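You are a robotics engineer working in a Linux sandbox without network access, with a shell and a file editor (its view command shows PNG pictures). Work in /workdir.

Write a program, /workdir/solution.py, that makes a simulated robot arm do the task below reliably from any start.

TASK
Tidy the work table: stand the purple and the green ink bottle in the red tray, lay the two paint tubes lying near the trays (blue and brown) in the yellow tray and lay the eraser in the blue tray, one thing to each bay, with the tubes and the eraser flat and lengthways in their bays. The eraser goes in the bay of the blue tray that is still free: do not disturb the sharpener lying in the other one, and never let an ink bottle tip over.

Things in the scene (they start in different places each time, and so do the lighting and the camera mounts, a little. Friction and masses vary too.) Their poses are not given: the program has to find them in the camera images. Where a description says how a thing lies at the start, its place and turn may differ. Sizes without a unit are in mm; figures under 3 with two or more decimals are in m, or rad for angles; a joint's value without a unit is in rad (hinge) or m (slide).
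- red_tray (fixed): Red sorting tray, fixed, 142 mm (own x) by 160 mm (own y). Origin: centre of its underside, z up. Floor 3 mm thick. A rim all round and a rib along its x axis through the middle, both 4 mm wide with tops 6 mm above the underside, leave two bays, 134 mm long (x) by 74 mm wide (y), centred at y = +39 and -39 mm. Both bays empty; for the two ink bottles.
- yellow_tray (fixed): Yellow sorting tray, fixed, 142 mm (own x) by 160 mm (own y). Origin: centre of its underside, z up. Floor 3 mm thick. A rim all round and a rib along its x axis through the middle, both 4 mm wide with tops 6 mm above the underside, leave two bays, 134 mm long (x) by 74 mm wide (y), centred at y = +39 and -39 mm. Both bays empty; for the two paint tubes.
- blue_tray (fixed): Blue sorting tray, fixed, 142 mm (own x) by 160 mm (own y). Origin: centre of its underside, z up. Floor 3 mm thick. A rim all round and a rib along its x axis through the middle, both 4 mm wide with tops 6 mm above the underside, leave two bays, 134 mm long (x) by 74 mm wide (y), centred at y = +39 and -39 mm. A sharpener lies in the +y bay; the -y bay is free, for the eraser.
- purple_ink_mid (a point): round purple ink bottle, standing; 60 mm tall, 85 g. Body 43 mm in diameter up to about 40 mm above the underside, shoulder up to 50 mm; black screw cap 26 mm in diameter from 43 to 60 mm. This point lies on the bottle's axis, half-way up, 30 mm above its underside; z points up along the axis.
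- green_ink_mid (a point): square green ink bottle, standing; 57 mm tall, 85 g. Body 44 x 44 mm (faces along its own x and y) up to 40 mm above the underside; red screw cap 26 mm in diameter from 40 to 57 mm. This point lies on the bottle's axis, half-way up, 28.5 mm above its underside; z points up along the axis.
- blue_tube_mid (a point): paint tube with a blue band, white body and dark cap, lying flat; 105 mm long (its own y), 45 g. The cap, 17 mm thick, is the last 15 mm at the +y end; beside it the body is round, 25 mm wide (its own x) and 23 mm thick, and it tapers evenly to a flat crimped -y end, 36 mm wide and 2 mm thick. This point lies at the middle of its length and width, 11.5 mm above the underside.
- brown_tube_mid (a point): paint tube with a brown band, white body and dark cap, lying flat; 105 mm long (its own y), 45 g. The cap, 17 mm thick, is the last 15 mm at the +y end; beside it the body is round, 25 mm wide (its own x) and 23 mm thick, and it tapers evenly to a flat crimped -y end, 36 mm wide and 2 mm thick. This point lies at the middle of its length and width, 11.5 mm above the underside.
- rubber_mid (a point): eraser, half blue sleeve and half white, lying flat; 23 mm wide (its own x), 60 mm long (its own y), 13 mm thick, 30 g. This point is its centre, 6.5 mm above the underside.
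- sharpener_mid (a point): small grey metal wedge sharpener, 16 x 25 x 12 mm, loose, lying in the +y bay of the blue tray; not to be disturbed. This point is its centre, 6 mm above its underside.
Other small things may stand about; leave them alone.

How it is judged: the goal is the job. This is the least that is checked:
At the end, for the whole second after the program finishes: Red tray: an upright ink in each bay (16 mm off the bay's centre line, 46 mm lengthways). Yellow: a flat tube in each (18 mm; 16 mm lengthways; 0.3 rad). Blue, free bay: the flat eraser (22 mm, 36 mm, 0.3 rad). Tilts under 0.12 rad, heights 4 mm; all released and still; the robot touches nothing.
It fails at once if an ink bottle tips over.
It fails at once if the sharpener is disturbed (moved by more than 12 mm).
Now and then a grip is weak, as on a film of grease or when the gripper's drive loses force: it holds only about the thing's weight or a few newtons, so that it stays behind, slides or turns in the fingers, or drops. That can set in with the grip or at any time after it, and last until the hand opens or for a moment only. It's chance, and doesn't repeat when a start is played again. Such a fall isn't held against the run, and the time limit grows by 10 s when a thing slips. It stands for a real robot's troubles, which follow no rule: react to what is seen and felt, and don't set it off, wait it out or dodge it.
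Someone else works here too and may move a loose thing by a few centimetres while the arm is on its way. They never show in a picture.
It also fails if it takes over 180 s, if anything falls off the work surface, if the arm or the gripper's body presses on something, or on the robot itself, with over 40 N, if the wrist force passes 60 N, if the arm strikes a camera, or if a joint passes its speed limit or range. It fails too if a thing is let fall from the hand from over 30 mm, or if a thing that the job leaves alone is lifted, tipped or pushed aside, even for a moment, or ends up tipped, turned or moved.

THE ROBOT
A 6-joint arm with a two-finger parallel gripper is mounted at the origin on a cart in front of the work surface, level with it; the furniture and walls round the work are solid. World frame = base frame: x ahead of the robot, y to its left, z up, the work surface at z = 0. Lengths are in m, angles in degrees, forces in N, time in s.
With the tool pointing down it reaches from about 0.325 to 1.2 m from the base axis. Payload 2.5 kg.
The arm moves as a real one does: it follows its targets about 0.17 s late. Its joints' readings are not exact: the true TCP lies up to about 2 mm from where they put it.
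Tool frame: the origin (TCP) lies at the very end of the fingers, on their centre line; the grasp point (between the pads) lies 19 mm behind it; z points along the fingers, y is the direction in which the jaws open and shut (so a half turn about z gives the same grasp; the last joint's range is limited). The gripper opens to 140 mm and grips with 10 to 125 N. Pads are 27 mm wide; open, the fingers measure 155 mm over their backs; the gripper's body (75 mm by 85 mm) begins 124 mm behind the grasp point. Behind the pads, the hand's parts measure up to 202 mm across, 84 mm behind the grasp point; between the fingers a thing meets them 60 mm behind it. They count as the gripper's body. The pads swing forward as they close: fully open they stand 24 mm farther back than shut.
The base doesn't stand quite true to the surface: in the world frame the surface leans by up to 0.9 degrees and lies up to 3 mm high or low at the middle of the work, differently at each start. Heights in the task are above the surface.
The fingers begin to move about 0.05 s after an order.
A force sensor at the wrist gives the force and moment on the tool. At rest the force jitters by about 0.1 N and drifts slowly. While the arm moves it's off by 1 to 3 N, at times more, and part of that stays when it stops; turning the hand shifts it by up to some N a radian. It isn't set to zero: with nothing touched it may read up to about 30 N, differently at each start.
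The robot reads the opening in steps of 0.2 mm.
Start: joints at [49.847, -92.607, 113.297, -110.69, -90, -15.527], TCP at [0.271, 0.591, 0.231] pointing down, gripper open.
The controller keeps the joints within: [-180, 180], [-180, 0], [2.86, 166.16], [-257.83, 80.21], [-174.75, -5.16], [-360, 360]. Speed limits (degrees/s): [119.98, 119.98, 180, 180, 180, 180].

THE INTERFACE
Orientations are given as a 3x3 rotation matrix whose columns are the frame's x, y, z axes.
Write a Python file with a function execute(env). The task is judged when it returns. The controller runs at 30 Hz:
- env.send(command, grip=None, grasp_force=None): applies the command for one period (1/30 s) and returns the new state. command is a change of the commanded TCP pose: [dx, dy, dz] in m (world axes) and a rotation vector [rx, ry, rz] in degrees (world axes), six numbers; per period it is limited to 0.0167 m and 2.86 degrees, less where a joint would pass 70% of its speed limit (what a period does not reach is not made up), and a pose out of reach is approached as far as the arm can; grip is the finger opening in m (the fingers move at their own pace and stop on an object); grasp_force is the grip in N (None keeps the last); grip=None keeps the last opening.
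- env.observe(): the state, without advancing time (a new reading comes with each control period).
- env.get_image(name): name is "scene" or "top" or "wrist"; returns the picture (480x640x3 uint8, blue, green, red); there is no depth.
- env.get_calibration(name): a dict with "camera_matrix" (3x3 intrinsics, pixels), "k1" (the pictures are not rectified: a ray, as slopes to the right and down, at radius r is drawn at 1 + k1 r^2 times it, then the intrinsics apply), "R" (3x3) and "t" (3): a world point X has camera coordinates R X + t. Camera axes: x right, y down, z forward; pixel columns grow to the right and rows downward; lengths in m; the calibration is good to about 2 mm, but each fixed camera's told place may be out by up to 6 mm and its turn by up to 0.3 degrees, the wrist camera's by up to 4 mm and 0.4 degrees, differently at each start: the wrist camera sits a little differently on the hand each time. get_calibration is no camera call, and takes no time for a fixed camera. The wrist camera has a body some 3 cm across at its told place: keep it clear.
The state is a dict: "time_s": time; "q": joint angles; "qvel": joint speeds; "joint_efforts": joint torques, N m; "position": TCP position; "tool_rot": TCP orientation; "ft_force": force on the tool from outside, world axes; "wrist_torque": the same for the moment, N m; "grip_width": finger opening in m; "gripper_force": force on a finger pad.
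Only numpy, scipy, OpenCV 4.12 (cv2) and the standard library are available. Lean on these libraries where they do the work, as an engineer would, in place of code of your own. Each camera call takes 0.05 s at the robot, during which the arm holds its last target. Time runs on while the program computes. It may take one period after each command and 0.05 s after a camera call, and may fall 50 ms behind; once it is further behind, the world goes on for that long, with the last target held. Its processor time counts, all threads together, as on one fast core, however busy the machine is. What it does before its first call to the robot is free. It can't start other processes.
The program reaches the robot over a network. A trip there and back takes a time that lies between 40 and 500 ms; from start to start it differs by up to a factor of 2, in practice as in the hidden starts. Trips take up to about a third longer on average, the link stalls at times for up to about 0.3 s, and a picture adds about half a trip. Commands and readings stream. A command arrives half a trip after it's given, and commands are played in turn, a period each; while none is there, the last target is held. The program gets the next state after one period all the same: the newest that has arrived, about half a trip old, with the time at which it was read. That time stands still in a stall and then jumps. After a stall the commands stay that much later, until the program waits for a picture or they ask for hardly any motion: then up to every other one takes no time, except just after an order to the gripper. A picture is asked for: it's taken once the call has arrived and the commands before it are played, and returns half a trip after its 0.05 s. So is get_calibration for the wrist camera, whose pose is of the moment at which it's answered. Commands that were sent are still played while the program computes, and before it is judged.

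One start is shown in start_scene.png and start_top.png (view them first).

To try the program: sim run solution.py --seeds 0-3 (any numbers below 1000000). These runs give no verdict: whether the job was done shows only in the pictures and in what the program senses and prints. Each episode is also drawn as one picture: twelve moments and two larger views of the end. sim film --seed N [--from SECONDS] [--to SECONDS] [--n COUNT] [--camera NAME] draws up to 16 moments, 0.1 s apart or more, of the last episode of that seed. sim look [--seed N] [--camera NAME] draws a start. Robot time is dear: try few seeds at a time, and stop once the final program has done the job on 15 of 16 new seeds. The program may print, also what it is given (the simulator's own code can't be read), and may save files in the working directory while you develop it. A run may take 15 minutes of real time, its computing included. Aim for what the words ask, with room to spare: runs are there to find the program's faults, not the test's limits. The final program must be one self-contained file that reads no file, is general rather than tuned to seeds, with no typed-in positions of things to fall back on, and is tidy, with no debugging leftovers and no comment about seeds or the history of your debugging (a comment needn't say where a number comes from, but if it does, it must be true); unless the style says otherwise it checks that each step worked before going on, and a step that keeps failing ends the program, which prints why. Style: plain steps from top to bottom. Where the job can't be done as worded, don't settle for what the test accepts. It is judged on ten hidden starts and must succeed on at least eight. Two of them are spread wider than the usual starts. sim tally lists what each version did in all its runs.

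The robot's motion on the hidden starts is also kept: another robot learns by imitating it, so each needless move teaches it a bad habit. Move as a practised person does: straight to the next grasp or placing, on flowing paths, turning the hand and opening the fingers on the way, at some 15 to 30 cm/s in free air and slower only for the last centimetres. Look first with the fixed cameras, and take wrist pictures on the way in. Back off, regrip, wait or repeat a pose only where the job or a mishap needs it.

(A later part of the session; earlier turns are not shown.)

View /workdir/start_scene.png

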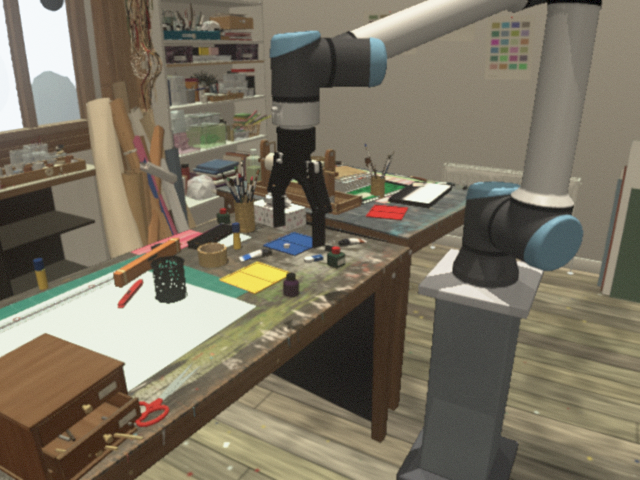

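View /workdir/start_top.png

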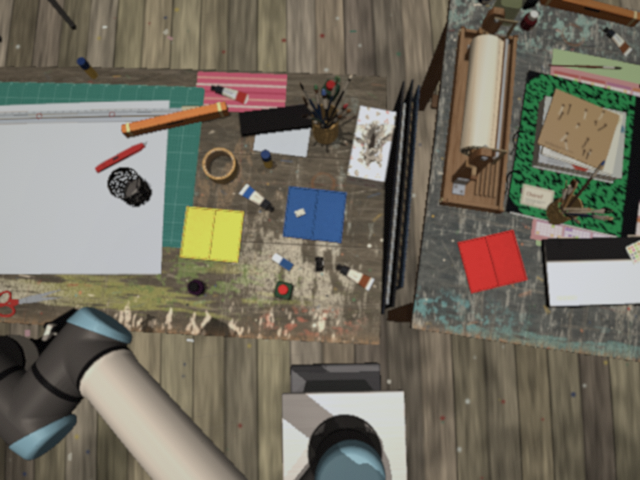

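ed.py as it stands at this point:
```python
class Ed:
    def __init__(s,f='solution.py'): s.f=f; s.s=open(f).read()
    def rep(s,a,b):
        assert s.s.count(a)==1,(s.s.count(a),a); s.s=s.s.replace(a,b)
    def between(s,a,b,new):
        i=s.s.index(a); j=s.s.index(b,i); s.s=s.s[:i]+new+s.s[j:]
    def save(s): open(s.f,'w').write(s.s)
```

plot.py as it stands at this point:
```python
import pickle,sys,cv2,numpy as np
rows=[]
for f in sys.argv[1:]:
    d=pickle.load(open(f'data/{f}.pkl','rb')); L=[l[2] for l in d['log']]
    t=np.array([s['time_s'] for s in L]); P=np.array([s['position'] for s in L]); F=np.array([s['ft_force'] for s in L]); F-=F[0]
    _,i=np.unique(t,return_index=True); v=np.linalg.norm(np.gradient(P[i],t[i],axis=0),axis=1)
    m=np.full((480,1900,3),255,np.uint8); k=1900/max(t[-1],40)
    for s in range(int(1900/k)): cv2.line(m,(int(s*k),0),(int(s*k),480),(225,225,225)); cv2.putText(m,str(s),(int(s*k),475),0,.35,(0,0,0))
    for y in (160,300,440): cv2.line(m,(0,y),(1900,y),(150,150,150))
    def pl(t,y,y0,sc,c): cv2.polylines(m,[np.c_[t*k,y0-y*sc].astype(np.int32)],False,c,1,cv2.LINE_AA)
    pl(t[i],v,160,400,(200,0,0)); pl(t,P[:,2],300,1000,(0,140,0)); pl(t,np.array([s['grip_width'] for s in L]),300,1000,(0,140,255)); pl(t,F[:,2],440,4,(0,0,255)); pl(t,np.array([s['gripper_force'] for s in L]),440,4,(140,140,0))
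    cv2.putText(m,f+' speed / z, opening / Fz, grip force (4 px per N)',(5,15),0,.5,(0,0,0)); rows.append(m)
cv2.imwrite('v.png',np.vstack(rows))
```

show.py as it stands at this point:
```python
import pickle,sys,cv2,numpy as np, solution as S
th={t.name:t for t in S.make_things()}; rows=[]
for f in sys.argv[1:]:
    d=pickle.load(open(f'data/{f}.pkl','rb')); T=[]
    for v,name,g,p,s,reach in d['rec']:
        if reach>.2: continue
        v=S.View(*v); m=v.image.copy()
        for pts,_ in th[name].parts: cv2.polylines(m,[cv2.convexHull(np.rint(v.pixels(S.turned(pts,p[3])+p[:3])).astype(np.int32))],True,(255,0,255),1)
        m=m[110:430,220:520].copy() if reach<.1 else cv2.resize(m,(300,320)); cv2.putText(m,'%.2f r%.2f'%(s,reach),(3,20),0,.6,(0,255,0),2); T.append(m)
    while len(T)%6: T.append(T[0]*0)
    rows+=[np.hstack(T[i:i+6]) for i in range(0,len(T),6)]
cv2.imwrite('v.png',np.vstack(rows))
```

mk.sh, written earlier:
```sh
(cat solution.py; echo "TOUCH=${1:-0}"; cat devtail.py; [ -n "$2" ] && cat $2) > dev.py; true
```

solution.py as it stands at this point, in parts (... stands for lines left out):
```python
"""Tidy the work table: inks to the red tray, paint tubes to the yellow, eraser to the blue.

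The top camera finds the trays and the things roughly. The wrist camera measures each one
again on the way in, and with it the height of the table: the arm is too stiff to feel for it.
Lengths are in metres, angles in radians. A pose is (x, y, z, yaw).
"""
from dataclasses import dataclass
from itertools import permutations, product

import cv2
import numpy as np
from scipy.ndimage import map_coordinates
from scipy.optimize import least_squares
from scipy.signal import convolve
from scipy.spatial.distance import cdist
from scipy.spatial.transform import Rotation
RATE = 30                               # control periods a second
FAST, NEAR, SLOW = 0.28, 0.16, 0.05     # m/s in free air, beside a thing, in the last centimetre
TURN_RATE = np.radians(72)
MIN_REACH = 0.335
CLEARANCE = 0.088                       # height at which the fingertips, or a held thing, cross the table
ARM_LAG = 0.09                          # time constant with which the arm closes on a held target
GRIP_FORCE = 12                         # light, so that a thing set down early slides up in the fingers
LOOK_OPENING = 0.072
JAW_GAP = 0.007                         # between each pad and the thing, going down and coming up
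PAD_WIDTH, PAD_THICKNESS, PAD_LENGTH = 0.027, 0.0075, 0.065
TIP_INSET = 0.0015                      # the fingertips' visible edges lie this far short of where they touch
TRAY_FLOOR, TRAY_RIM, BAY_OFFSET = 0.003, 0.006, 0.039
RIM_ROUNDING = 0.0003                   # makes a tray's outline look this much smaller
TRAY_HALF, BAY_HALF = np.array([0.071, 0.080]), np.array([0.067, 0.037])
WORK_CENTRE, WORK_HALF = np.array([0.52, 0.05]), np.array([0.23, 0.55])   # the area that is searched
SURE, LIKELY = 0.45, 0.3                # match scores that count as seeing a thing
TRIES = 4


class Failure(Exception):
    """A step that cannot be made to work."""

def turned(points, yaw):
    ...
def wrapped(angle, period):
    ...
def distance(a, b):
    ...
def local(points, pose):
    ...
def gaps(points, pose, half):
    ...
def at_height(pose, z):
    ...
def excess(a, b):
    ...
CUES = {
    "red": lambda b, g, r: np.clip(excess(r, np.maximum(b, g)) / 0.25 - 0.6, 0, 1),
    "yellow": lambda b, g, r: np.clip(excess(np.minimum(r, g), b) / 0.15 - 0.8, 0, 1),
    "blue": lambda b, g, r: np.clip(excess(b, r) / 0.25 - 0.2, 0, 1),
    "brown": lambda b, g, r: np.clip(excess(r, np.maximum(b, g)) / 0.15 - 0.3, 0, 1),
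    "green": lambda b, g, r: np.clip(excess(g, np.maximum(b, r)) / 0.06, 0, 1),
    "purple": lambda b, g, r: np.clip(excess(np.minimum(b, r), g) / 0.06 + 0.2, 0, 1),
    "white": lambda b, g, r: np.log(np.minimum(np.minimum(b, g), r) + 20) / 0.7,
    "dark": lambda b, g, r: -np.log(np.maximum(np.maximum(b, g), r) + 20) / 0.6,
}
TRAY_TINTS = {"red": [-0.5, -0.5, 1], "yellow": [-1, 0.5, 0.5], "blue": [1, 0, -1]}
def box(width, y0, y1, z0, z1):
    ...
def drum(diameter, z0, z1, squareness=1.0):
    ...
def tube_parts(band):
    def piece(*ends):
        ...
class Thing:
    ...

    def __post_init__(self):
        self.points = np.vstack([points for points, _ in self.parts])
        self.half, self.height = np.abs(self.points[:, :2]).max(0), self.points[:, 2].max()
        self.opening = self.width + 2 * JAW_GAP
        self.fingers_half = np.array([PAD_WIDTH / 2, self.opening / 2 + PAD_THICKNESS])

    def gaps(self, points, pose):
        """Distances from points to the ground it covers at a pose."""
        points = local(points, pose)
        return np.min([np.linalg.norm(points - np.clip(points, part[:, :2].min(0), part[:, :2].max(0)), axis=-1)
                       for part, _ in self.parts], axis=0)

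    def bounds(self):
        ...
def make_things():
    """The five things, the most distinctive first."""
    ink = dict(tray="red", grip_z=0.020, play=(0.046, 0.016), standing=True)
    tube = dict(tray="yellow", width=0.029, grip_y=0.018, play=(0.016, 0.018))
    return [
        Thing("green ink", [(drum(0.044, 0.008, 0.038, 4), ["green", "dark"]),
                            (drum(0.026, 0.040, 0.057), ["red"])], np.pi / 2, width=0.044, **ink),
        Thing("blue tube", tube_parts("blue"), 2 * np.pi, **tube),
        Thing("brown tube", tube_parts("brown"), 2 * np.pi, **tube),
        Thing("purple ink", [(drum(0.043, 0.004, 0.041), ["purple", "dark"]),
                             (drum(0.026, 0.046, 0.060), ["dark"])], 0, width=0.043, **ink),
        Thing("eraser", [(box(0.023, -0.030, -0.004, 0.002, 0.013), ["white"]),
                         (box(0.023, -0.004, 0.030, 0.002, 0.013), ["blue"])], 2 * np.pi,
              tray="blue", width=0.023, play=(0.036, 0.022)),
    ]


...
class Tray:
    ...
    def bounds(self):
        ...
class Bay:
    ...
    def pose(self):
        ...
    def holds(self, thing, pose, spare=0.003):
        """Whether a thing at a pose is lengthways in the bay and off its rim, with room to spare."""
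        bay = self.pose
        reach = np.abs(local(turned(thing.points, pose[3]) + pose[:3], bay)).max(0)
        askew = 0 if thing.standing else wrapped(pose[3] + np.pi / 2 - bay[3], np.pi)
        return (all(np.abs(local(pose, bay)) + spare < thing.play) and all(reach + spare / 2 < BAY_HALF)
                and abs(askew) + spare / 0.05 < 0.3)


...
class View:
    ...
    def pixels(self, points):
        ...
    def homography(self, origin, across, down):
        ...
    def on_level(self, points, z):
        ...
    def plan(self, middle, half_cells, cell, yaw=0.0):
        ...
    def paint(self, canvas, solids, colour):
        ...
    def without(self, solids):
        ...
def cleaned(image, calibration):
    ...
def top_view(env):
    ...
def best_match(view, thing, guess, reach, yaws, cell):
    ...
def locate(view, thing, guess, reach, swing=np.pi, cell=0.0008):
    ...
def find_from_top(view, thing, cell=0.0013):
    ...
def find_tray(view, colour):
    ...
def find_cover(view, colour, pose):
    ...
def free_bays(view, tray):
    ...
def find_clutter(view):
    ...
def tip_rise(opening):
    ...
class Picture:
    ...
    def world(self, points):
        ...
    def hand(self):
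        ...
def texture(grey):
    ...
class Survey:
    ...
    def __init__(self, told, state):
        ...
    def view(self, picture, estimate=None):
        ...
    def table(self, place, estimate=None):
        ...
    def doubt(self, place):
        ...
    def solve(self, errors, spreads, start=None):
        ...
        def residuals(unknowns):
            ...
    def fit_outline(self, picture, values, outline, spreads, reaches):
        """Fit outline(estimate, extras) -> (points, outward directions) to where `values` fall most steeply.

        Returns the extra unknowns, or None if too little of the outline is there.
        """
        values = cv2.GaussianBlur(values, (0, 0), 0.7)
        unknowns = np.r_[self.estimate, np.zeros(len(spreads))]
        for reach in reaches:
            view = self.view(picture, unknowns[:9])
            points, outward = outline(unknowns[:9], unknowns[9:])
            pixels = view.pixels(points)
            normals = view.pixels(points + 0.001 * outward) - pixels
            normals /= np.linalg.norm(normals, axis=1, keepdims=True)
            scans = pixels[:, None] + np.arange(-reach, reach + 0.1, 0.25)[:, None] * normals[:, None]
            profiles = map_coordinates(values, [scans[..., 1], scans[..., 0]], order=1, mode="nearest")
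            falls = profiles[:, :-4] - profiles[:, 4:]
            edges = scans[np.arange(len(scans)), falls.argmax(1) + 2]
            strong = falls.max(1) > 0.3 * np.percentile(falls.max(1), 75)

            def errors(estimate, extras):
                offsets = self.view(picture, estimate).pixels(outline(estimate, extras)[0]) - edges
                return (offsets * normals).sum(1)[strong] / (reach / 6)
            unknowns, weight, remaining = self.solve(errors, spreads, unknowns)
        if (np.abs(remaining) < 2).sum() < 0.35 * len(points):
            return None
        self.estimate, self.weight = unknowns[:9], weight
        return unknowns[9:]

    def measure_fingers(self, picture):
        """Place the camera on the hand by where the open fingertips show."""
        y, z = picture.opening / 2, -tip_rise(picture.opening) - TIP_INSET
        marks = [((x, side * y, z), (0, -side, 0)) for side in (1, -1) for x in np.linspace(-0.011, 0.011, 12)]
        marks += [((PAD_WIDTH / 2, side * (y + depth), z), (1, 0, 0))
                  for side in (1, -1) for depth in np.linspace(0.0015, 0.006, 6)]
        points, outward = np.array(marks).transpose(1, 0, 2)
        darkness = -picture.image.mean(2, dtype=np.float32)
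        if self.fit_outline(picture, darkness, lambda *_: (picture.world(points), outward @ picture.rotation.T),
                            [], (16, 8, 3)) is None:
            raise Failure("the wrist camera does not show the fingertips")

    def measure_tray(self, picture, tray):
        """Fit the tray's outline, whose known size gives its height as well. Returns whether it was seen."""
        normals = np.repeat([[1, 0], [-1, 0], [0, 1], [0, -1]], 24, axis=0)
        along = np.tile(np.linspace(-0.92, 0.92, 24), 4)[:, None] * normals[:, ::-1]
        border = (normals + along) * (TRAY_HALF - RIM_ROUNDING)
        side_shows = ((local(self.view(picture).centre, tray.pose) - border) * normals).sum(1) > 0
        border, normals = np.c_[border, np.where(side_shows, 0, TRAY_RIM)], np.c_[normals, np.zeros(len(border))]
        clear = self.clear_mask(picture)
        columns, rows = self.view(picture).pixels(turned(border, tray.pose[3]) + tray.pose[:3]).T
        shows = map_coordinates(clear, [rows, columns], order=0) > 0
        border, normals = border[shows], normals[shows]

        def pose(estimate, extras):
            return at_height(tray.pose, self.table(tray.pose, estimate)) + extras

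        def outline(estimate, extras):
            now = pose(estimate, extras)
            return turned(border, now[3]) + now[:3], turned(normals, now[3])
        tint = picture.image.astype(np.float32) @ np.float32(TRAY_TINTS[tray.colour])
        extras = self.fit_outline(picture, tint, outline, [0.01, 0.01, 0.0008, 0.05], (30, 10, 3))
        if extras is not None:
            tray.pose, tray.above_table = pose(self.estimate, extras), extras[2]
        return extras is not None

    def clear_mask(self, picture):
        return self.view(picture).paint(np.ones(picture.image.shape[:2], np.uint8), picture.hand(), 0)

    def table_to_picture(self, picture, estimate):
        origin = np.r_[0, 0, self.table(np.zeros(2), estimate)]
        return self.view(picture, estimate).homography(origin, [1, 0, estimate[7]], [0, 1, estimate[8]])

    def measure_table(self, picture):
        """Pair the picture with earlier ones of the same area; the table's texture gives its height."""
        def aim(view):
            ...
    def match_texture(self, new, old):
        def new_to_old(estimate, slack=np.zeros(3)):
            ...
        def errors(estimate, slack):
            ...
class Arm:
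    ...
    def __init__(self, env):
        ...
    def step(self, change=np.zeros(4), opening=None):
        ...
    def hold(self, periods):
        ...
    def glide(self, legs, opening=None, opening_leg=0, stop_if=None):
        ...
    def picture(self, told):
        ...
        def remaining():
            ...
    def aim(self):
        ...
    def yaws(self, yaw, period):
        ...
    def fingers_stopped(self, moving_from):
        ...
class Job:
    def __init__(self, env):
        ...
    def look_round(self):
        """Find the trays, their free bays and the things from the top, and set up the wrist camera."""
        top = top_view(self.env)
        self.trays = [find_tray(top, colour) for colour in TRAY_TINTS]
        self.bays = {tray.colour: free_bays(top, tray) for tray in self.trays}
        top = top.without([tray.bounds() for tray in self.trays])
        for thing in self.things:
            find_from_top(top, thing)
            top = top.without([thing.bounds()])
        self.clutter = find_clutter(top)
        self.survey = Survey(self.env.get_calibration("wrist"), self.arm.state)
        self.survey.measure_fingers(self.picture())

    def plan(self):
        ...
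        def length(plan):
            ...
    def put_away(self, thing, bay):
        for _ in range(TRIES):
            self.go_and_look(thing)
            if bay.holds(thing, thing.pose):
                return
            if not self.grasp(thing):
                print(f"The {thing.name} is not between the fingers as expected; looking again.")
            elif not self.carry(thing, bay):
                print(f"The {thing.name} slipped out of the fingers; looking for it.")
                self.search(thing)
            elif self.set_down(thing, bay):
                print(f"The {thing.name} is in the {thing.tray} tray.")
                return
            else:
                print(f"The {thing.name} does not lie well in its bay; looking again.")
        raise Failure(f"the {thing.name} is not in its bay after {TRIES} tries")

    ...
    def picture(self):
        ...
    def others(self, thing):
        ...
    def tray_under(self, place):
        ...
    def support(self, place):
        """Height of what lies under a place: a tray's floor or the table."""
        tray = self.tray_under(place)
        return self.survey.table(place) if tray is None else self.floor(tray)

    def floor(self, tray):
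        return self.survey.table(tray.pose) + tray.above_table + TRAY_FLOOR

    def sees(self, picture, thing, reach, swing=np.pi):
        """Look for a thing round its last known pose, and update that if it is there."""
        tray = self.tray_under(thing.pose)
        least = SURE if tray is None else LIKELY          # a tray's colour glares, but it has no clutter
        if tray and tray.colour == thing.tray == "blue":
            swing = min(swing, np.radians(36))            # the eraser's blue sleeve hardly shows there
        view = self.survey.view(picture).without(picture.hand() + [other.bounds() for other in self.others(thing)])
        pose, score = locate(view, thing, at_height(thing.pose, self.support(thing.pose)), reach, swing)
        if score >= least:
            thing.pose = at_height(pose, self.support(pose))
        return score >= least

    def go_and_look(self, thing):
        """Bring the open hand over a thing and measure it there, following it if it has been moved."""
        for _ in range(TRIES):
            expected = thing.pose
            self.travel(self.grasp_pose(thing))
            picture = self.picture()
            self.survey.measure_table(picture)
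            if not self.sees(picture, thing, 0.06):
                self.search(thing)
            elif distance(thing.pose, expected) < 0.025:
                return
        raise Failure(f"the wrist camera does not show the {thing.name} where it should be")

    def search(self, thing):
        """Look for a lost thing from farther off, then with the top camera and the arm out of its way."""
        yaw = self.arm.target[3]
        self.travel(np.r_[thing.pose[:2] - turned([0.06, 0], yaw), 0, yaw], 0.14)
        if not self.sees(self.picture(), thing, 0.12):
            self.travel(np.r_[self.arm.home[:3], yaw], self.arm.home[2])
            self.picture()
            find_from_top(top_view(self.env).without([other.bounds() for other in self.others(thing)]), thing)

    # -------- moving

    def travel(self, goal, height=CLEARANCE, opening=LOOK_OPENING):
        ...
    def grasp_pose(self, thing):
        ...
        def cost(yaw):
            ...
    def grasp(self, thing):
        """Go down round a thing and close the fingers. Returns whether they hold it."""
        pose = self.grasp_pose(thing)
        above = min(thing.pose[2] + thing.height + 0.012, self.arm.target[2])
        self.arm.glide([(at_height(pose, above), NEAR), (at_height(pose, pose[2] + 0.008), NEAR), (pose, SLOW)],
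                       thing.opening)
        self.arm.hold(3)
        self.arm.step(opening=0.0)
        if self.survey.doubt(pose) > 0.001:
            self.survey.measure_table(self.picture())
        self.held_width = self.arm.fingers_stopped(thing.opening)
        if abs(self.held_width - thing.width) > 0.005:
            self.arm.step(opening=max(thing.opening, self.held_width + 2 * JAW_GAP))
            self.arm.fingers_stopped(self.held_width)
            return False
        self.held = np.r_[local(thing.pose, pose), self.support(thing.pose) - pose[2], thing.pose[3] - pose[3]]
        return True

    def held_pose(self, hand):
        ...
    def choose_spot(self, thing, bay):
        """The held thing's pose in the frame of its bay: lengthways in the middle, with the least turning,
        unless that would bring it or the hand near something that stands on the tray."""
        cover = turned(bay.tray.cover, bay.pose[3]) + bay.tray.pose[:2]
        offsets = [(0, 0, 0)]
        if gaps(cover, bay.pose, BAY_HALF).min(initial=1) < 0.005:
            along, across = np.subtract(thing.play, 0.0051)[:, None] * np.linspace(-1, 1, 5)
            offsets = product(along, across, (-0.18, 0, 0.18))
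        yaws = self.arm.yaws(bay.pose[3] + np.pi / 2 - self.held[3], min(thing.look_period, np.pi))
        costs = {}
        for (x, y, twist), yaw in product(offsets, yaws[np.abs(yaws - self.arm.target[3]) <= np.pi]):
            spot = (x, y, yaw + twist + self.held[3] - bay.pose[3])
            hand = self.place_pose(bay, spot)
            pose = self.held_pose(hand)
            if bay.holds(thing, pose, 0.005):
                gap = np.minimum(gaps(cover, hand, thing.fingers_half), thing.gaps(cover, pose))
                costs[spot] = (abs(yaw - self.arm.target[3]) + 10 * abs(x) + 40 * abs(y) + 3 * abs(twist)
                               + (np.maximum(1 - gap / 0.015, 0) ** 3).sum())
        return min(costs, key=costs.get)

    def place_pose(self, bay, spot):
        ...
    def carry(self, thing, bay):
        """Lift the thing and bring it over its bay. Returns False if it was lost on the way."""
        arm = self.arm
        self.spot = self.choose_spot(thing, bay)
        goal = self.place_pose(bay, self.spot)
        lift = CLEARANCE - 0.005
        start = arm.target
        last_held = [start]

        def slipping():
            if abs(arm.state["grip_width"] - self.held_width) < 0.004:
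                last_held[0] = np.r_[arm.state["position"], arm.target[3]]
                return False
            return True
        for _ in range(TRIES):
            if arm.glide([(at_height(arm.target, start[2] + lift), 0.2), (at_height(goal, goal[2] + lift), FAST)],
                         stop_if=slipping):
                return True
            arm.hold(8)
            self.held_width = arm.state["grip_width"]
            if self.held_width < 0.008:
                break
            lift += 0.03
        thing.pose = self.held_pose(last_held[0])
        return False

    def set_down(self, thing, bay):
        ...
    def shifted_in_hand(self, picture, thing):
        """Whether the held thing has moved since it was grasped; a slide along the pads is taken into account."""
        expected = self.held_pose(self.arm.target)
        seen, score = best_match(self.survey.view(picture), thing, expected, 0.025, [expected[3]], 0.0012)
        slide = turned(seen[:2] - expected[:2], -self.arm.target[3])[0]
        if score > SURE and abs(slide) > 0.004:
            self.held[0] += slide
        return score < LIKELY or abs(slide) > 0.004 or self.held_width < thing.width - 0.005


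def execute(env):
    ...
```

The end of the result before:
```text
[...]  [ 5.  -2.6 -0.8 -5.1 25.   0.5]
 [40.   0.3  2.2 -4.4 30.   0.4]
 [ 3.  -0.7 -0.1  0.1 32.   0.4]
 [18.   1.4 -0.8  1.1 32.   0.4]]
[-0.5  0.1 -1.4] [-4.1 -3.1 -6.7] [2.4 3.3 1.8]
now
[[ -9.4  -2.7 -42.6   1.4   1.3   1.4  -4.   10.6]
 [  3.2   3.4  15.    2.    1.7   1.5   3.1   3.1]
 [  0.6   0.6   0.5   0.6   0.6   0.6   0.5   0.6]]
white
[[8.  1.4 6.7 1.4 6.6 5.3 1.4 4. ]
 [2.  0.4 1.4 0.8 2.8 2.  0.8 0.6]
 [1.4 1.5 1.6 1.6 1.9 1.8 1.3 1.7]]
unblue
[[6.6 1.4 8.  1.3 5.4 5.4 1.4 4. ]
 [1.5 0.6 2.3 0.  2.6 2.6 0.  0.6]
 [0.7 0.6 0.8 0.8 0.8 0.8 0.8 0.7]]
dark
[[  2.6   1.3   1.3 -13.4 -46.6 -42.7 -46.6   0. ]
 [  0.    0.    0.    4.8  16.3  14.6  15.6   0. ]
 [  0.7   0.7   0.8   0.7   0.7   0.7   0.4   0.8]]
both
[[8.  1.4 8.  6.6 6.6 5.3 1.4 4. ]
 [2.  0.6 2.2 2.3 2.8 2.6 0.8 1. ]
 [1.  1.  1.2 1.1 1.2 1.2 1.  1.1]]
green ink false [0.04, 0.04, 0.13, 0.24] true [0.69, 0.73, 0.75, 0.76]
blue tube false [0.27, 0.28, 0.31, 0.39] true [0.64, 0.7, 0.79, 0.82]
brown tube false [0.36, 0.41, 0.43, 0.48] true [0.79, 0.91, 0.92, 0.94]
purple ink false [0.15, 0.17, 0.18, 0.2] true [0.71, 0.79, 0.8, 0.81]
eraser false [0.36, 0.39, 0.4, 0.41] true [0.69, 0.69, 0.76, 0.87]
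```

```bash
cd /workdir; cat > t4.py <<'E'
import pickle,glob,cv2,numpy as np, solution as S
np.set_printoptions(precision=1, suppress=True, linewidth=190)
d=pickle.load(open('data/p0.pkl','rb')); k=d['wrist'][1]; s=d['s']; T=[];out=[]
_s=S.Survey.solve
def sol(self,*a):
    r=_s(self,*a); self.rem=r[2]; return r
S.Survey.solve=sol
for n in range(50):
    sv=S.Survey(k,s); p=S.Picture(S.cleaned(cv2.imread(f'looks/wr{n}.png'),k),s['position'],s['tool_rot'],s['grip_width']); sv.measure_fingers(p)
    out.append([n,*sv.estimate[:3]*1000,(abs(sv.rem)<2).sum(),np.median(abs(sv.rem))])
    if n in (41,14,5,40):
        m=cv2.resize(np.uint8(255*(p.image/255)**.6),None,fx=4,fy=4,interpolation=cv2.INTER_NEAREST); z=-S.tip_rise(.14)-S.TIP_INSET
        for sd in (1,-1): cv2.polylines(m,[np.rint(4*sv.view(p).pixels(p.world(np.array([[-.0135,.07*sd,z],[.0135,.07*sd,z],[.0135,.0775*sd,z]])))+1.5).astype(np.int32)],False,(255,0,255))
        T.append(np.hstack([m[1040:1480,640:1000],m[1040:1480,2000:2500]]))
cv2.imwrite('v.png',np.vstack([np.hstack(T[:2]),np.hstack(T[2:])]))
out=np.array(out); print(out[np.argsort(out[:,4])[:6]]); print(out[:,1:4].mean(0),out[:,1:4].min(0),out[:,1:4].max(0))
import os
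if os.path.exists('f.npy'): o=np.load('f.npy'); print('dz vs first',(out-o)[:,3])
else: np.save('f.npy',out)
E
python3 t4.py
```

View /workdir/v.png

```text
[[41.   0.   1.4 -6.7 19.   0.5]
 [14.   0.9 -0.9 -1.1 20.   0.2]
 [ 5.  -2.6 -0.8 -5.1 25.   0.6]
 [40.   0.3  2.2 -4.4 30.   0.1]
 [ 3.  -0.7 -0.1  0.1 32.   0.2]
 [18.   1.4 -0.8  1.1 32.   0.3]]
[-0.5  0.1 -1.4] [-4.1 -3.1 -6.7] [2.4 3.3 1.8]
```

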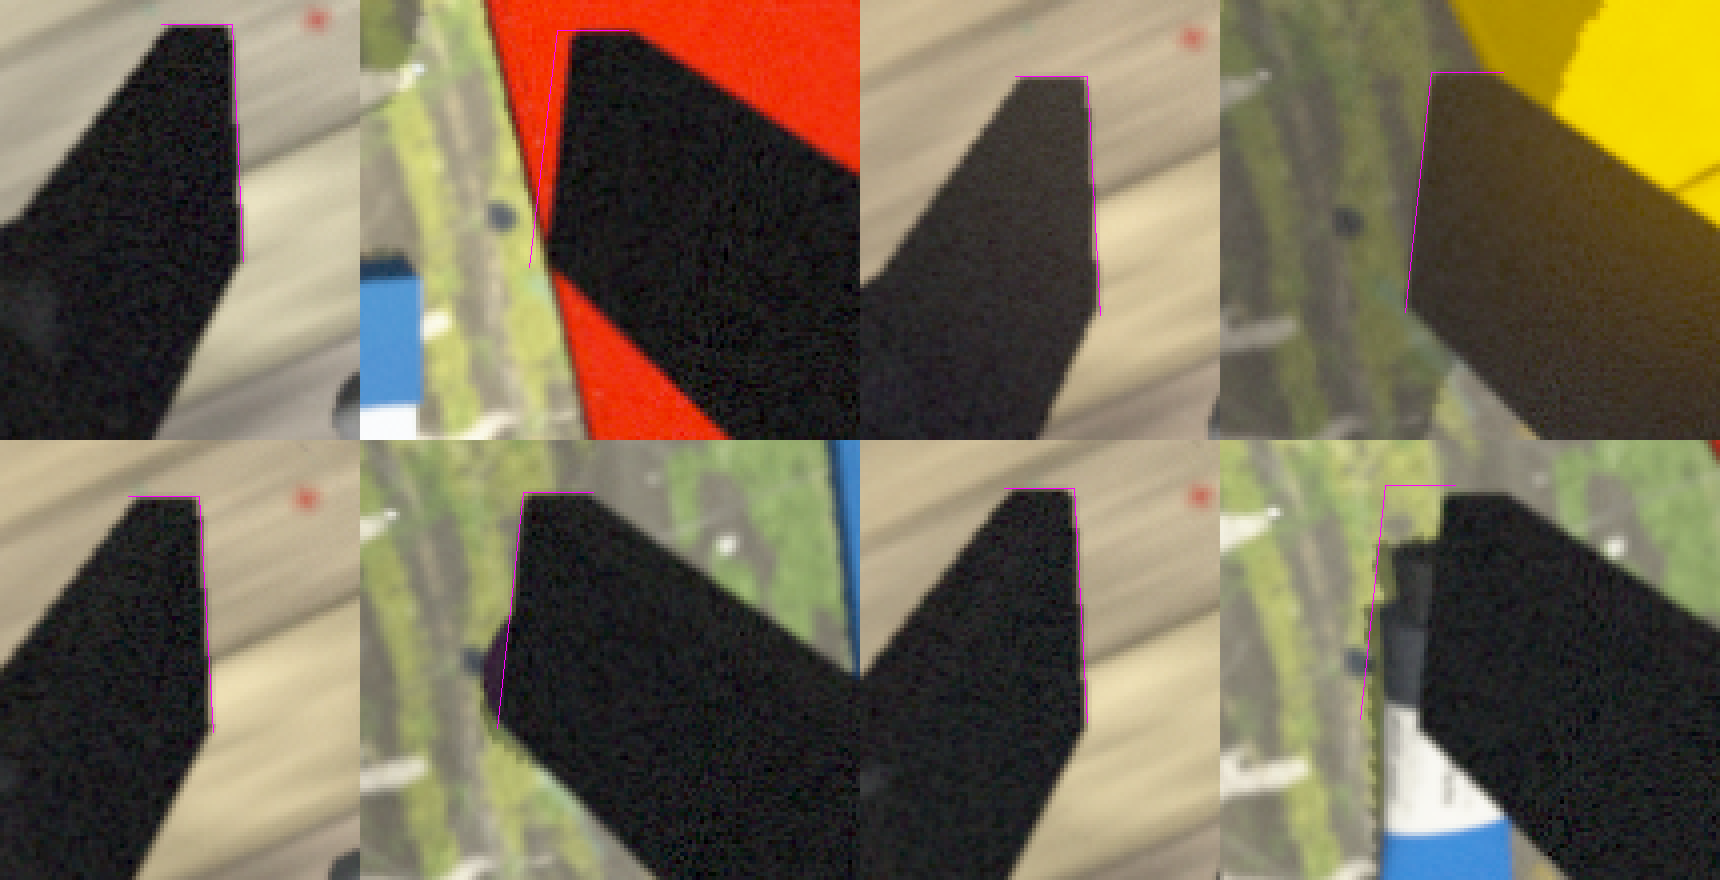

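```bash
cd /workdir; python3 - <<'E'
from ed import Ed
e=Ed()
e.between("    def measure_fingers","    def measure_tray",'''    def measure_fingers(self, picture, other):
        """Place the camera on the hand by where the fingertips show in two pictures at the same opening.

        Only the black fingers are dark in both, so the brighter value of each pixel outlines them.
        """
        y, z = picture.opening / 2, -tip_rise(picture.opening) - TIP_INSET
        marks = [((x, side * y, z), (0, -side, 0)) for side in (1, -1) for x in np.linspace(-0.011, 0.011, 12)]
        marks += [((PAD_WIDTH / 2, side * (y + depth), z), (1, 0, 0))
                  for side in (1, -1) for depth in np.linspace(0.0015, 0.006, 6)]
        points, outward = np.array(marks).transpose(1, 0, 2)
        outline = picture.world(points), outward @ picture.rotation.T
        brightness = np.maximum(picture.image, other.image).max(2).astype(np.float32)
        for darkness, reaches in ((-np.log(brightness + 10), (16, 8)), (-brightness, (3,))):
            if self.fit_outline(picture, darkness, lambda *_: outline, [], reaches) is None:
                raise Failure("the wrist camera does not show the fingertips")

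''')
e.rep("        self.survey.measure_fingers(self.picture())\n","        self.first_picture = self.picture()\n")
e.rep("SURE, LIKELY = 0.45, 0.3 ","SURE, LIKELY = 0.55, 0.3 ")
e.rep("if score > SURE and abs(slide) > 0.004:","if score > LIKELY and abs(slide) > 0.004:")
e.rep("1 - gap / 0.015","1 - gap / 0.012")
e.between("    def sees(","    def search(",'''    def sees(self, picture, thing, reach, swing=np.pi):
        """Look for a thing round its last known pose, and update that if it is there."""
        view = self.survey.view(picture).without(picture.hand() + [other.bounds() for other in self.others(thing)])
        pose, score = locate(view, thing, at_height(thing.pose, self.support(thing.pose)), reach, swing)
        tray = self.tray_under(pose)
        if score < (LIKELY if tray else SURE):            # a tray's colour glares, but it has no clutter
            return False
        if tray and tray.colour == thing.tray == "blue":  # the eraser's sleeve hardly shows there
            white_half = replace(thing, parts=[(points, set(cues) - {"blue"}) for points, cues in thing.parts])
            guess = np.r_[pose[:2], self.floor(tray), thing.pose[3]]
            pose, _ = locate(view, white_half, guess, min(reach, 0.035), min(swing, np.radians(36)))
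        thing.pose = at_height(pose, self.support(pose))
        return True

    def go_and_look(self, thing):
        """Bring the open hand over a thing and measure it there, following it if it has been moved."""
        for _ in range(TRIES):
            expected = thing.pose
            first = not self.survey.pictures
            self.travel(self.grasp_pose(thing), opening=None if first else LOOK_OPENING)
            picture = self.picture()
            if first:
                self.survey.measure_fingers(picture, self.first_picture)
            self.survey.measure_table(picture)
            if not self.sees(picture, thing, 0.06):
                self.search(thing)
            elif distance(thing.pose, expected) < 0.02 or self.survey.shows(picture, thing.outline()).mean() > 0.9:
                return
        raise Failure(f"the wrist camera does not show the {thing.name} where it should be")

''')
e.rep("import dataclass","import dataclass, replace")
e.rep('''    def gaps(self, points, pose):''','''    def outline(self, pose=None):
        pose = self.pose if pose is None else pose
        return turned(self.points, pose[3]) + pose[:3]

    def gaps(self, points, pose):''')
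e.rep("local(turned(thing.points, pose[3]) + pose[:3], bay)","local(thing.outline(pose), bay)")
e.between("        clear = self.clear_mask(picture)\n        columns","        border, normals = border[shows]","        shows = self.shows(picture, turned(border, tray.pose[3]) + tray.pose[:3])\n")
e.rep('''    def table_to_picture''','''    def shows(self, picture, points):
        """Which points are in the picture and not behind the fingers."""
        columns, rows = self.view(picture).pixels(points).T
        return map_coordinates(self.clear_mask(picture), [rows, columns], order=0) > 0

    def table_to_picture''')
e.rep("""                print(f"The {thing.name} slipped out of the fingers; looking for it.")
                self.search(thing)
""","""                print(f"The {thing.name} slipped out of the fingers; looking for it.")
""")
e.rep("""            arm.hold(8)
            self.held_width = arm.state["grip_width"]
""","""            self.held_width = arm.fingers_stopped(self.held_width)
""")
e.rep("        thing.pose = self.held_pose(last_held[0])\n","        thing.pose = self.held_pose(0.65 * last_held[0] + 0.35 * arm.target)       # it flies on a little\n")
e.rep("""        if abs(self.held_width - thing.width) > 0.005:
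""","""        if abs(self.held_width - thing.width) > 0.005 or self.arm.state["gripper_force"] < GRIP_FORCE / 3:
""")
e.rep("is not between the fingers as expected; looking again.","is not held firmly; looking again.")
e.rep("    tube = dict(tray=\"yellow\", width=0.029,","    tube = dict(tray=\"yellow\", width=0.028,")
e.save()
E
sed -i 's/sv.measure_fingers(p)/sv.measure_fingers(p,p)/' t4.py; python3 t4.py
```

View /workdir/v.png

```text
[[14.   0.9 -0.8 -1.  21.   0.2]
 [41.  -2.5 -0.2  1.8 27.   0.3]
 [40.   0.3  2.  -4.4 30.   0.3]
 [ 3.  -0.7 -0.1  0.3 32.   0.5]
 [26.   2.4  0.7 -0.5 33.   0.3]
 [18.   1.5 -0.7  1.2 33.   0.4]]
[-0.6  0.  -1.1] [-4.1 -3.1 -4.4] [2.4 3.3 1.9]
dz vs first [-0.   0.   0.   0.2 -0.   2.2  0.1  0.2  0.1  0.1  0.1  0.1  0.   0.1  0.1  0.1  0.1  0.   0.1  0.1  0.1  0.1 -0.   0.2  0.1  0.   0.2  0.1  0.2  0.1  0.1  0.1  0.1  0.1  0.  -0.   0.1
  0.1  0.1  0.1 -0.   8.5  0.  -0.   0.1 -0.1  0.1  0.1 -0.   0. ]
```

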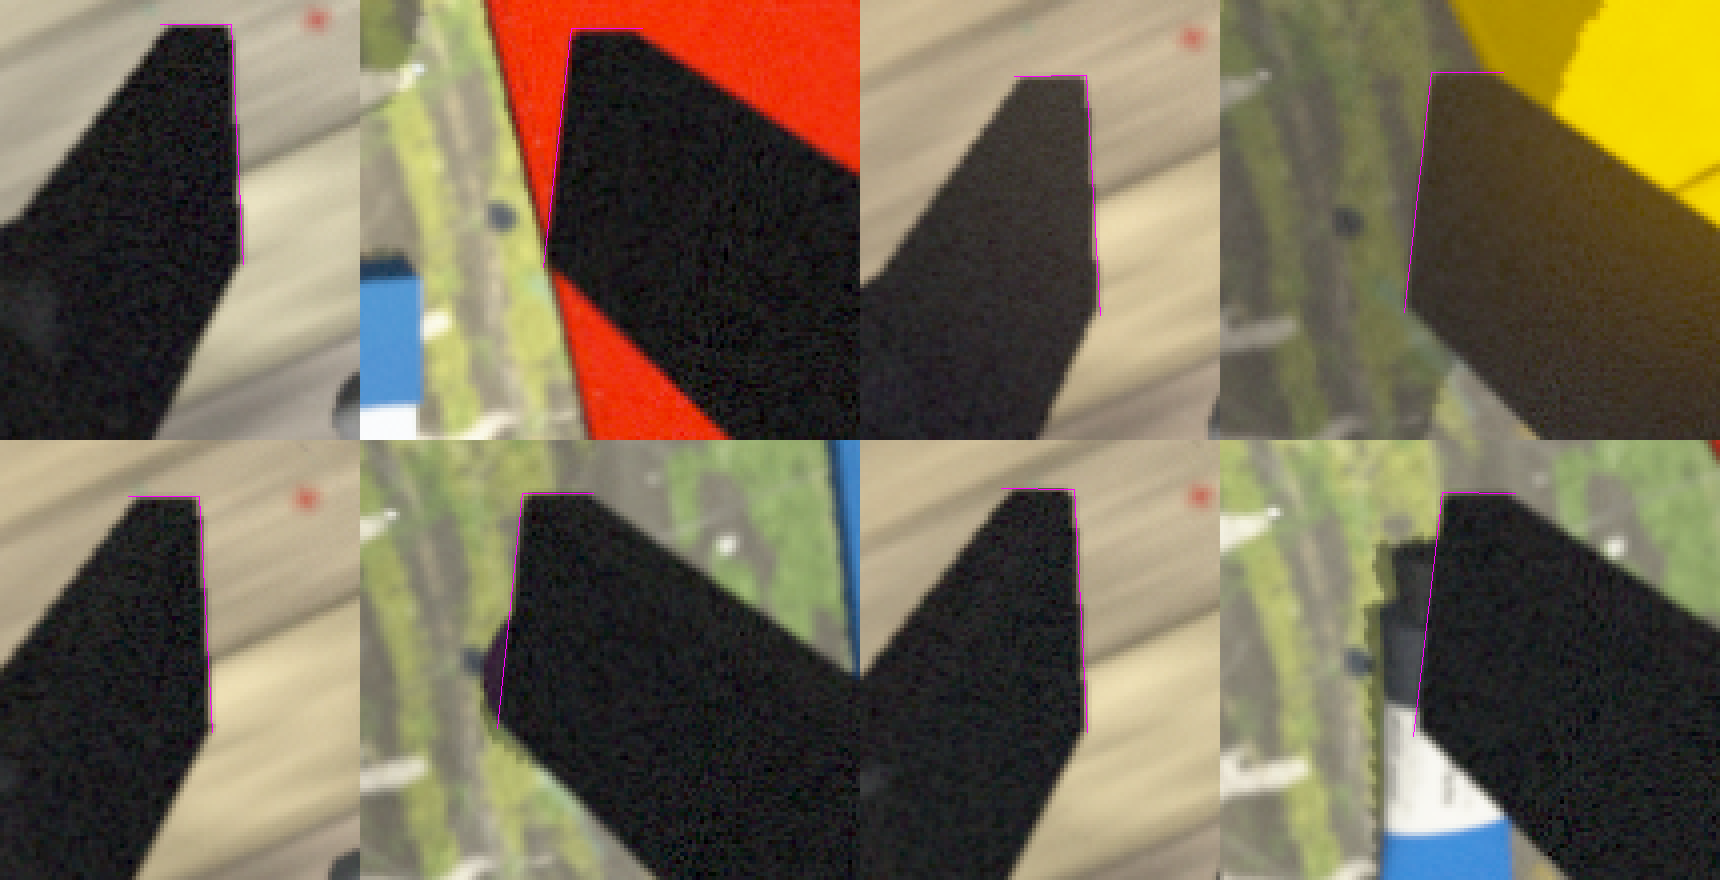

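```bash
cd /workdir; sed -i 's/falls.max(1) > 0.3 \*/falls.max(1) > 0.2 */' solution.py; cat > inj.py <<'E'
_carry=Job.carry; DONE=set()
def carry(s,t,b):
    a=s.arm; first=t.name not in DONE; DONE.add(t.name)
    if first:
        dz={'purple ink':.028,'green ink':.012,'blue tube':.03,'brown tube':.03,'eraser':.02}[t.name]
        a.step(opening=s.held_width+.003); a.hold(4); a.glide([(a.target+[0,0,dz,0],.05)]); a.hold(8); a.step(opening=0.); a.hold(12 if t.standing else 0)
    r=_carry(s,t,b)
    if first and not r and t.name=='brown tube': t.pose=t.pose+[-.05,-.085,0,.5]
    if first and not r and t.name=='eraser': t.pose=t.pose+[0,.25,0,0]
    if r and t.name=='eraser' and 'off' not in DONE: DONE.add('off'); s.spot=(s.spot[0],s.spot[1],s.spot[2]+.45)
    return r
Job.carry=carry
E
sh mk.sh 1 inj.py; sim run dev.py --seeds 101; python3 plot.py r99052; cp v.png v3.png; python3 show.py r99052
```

View /workdir/v3.png

View /workdir/v.png

```text
seed 101: ran (100.5 s, 1.38 s of it while the program computed)
  peaks (forces smoothed over 0.04 s; joint_speed as a share of its limit): {'wrist_N': 33.14, 'joint_speed': 0.5}
  printed:
    /workdir/data/r99052.pkl
      3.7   see purple ink 1.02 [447.6 159.2   0.    0. ] off [-3.8 -1.4  0.   0. ]
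      9.6   tray True [ 0.7  4.2 -5.2 -1.3] above plane 0.0 est [ 1.3  1.  -0.3  4.9 -0.5  5.7 -3.8  5.3 -4.1] doubt 0.8
      9.6   in hand 0.77 [ 5.4 -0.2] width 24.5
    The purple ink has shifted in the fingers; setting it down by touch.
     13.5   see purple ink 1.02 [561.  399.   -2.2  -1.3] off [-3.6 -5.2  0.   0. ]
    The purple ink is in the red tray.
     15.1   see green ink 0.76 [520.  293.1  -4.5   7.2] off [ 0.   1.4  0.  -2.7]
     19.7   tray True [ 0.4 -0.7 -0.3 -0. ] above plane -1.0 est [ 1.   0.9 -0.5  4.3  1.4  6.7 -4.  10.4 -2.2] doubt 0.3
     19.7   in hand 0.61 [2.6 3.5] width 43.5
     21.2   see green ink 0.93 [562.9 481.6  -2.4   4.1] off [1.6 0.2 0.  1.4]
    The green ink is in the red tray.
     23.6   see blue tube 1.11 [421.8 242.1  -5.4  81.4] off [ 0.8  1.4  0.  -1.3]
    The blue tube slipped out of the fingers; looking for it.
     27.8   see blue tube 1.13 [422.6 242.1  -5.3  81.4] off [0.8 0.  0.  0. ]
     31.6   tray True [-0.8  0.2 -1.5  0.1] above plane 0.9 est [ 1.   0.4 -0.4  1.7  1.5  7.5 -3.6 13.1 -2.4] doubt 0.2
     31.6   in hand 0.96 [1.2 0.1] width 26.8
     33.0   see blue tube 1.24 [620.8 110.9   1.5  88.7] off [0.  0.8 0.  2.6]
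    The blue tube is in the yellow tray.
     34.9   see brown tube 1.03 [ 632.7  254.4   -2.7 -106.7] off [0.  0.8 0.  0. ]
    The brown tube slipped out of the fingers; looking for it.
     39.5   see brown tube 0.21 [ 594.3  122.4   -3.1 -218.1] off [  11.6  -47.     0.  -140. ]
     40.6   see brown tube 1.09 [ 632.9  255.8   -3.1 -106.1] off [ 50.2  86.4   0.  -28. ]
     42.2   see brown tube 1.02 [ 633.7  254.4   -2.7 -106.1] off [ 0.8 -1.4  0.   0. ]
     45.7   tray True [-0.1 -0.1 -0.1  0.1] above plane 0.7 est [ 1.   0.5 -0.4  1.6  1.5  8.2 -3.6 13.5 -2.5] doubt 0.2
     45.7   in hand 0.71 [-0.2  3.6] width 26.6
     47.1   see brown tube 1.58 [614.7  32.8   1.4 -93.8] off [-0.8  0.6  0.   0. ]
    The brown tube is in the yellow tray.
     49.0   see eraser 0.98 [523.8 -91.   -3.   74.6] off [0.8 0.  0.  0. ]
    The eraser slipped out of the fingers; looking for it.
     53.9   see eraser 0.03 [577.8 138.8  -3.7   1.3] off [ 54.  -20.2   0.  -73.3]
     55.1   see eraser 0.07 [ 432.4   48.8   -3.7 -106.7] off [ -91.4 -110.2    0.   178.7]
     61.9   see eraser 0.97 [523.8 -90.2  -2.8  74.6] off [0.8 0.8 0.  4. ]
     65.8   tray True [-0.5  0.2 -1.6 -0. ] above plane 0.8 est [ 0.9  0.6 -0.3  1.9  1.7  8.2 -3.3 14.1 -3. ] doubt 0.2
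     65.8   in hand 0.77 [-0.1 -1.2] width 22.0
     67.2   see eraser 0.58 [ 502.5 -414.6    1.4  127.8] off [ 2.4 -3.   0.   6.7]
     67.2   see eraser 1.48 [ 500.3 -412.2    1.4  126.4] off [-2.2  2.4  0.   5.3]
    The eraser does not lie well in its bay; looking again.
     68.5   see eraser 0.71 [ 518.3 -421.2    1.4  187.7] off [18.  -9.   0.  61.3]
     68.5   see eraser 1.89 [ 499.7 -411.6    1.4  119.8] off [-18.6   9.6   0.   -6.6]
     71.5   tray True [-0.   0.   0.2 -0. ] above plane 0.9 est [ 0.9  0.6 -0.4  1.9  1.8  8.2 -3.3 14.  -3.1] doubt 0.2
     71.5   in hand 0.78 [-0.1 -1.2] width 22.0
     72.8   see eraser 0.63 [ 501.6 -414.6    1.6  105.8] off [ 1.6 -3.   0.  10.6]
     72.8   see eraser 1.73 [ 500.2 -413.2    1.6  103.2] off [-1.4  1.4  0.   8. ]
    The eraser is in the blue tray.
     73.7 done
    red yellow blue touch [404.  244.8  -1.3 171.4] true - final estimate 0.06 true - used -0.07
    touch [473.1 398.2  -5.4   2.7] true - final estimate -0.45 true - used 0.58
    touch [523.6  37.3  -1.6  -3.8] true - final estimate 0.63 true - used -0.11
    touch [ 408.5 -421.    -1.4    5.2] true - final estimate 1.96 true - used 1.08
seed 101 drawn, picture: /workdir/pics/film_14_101.png
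1 run
```

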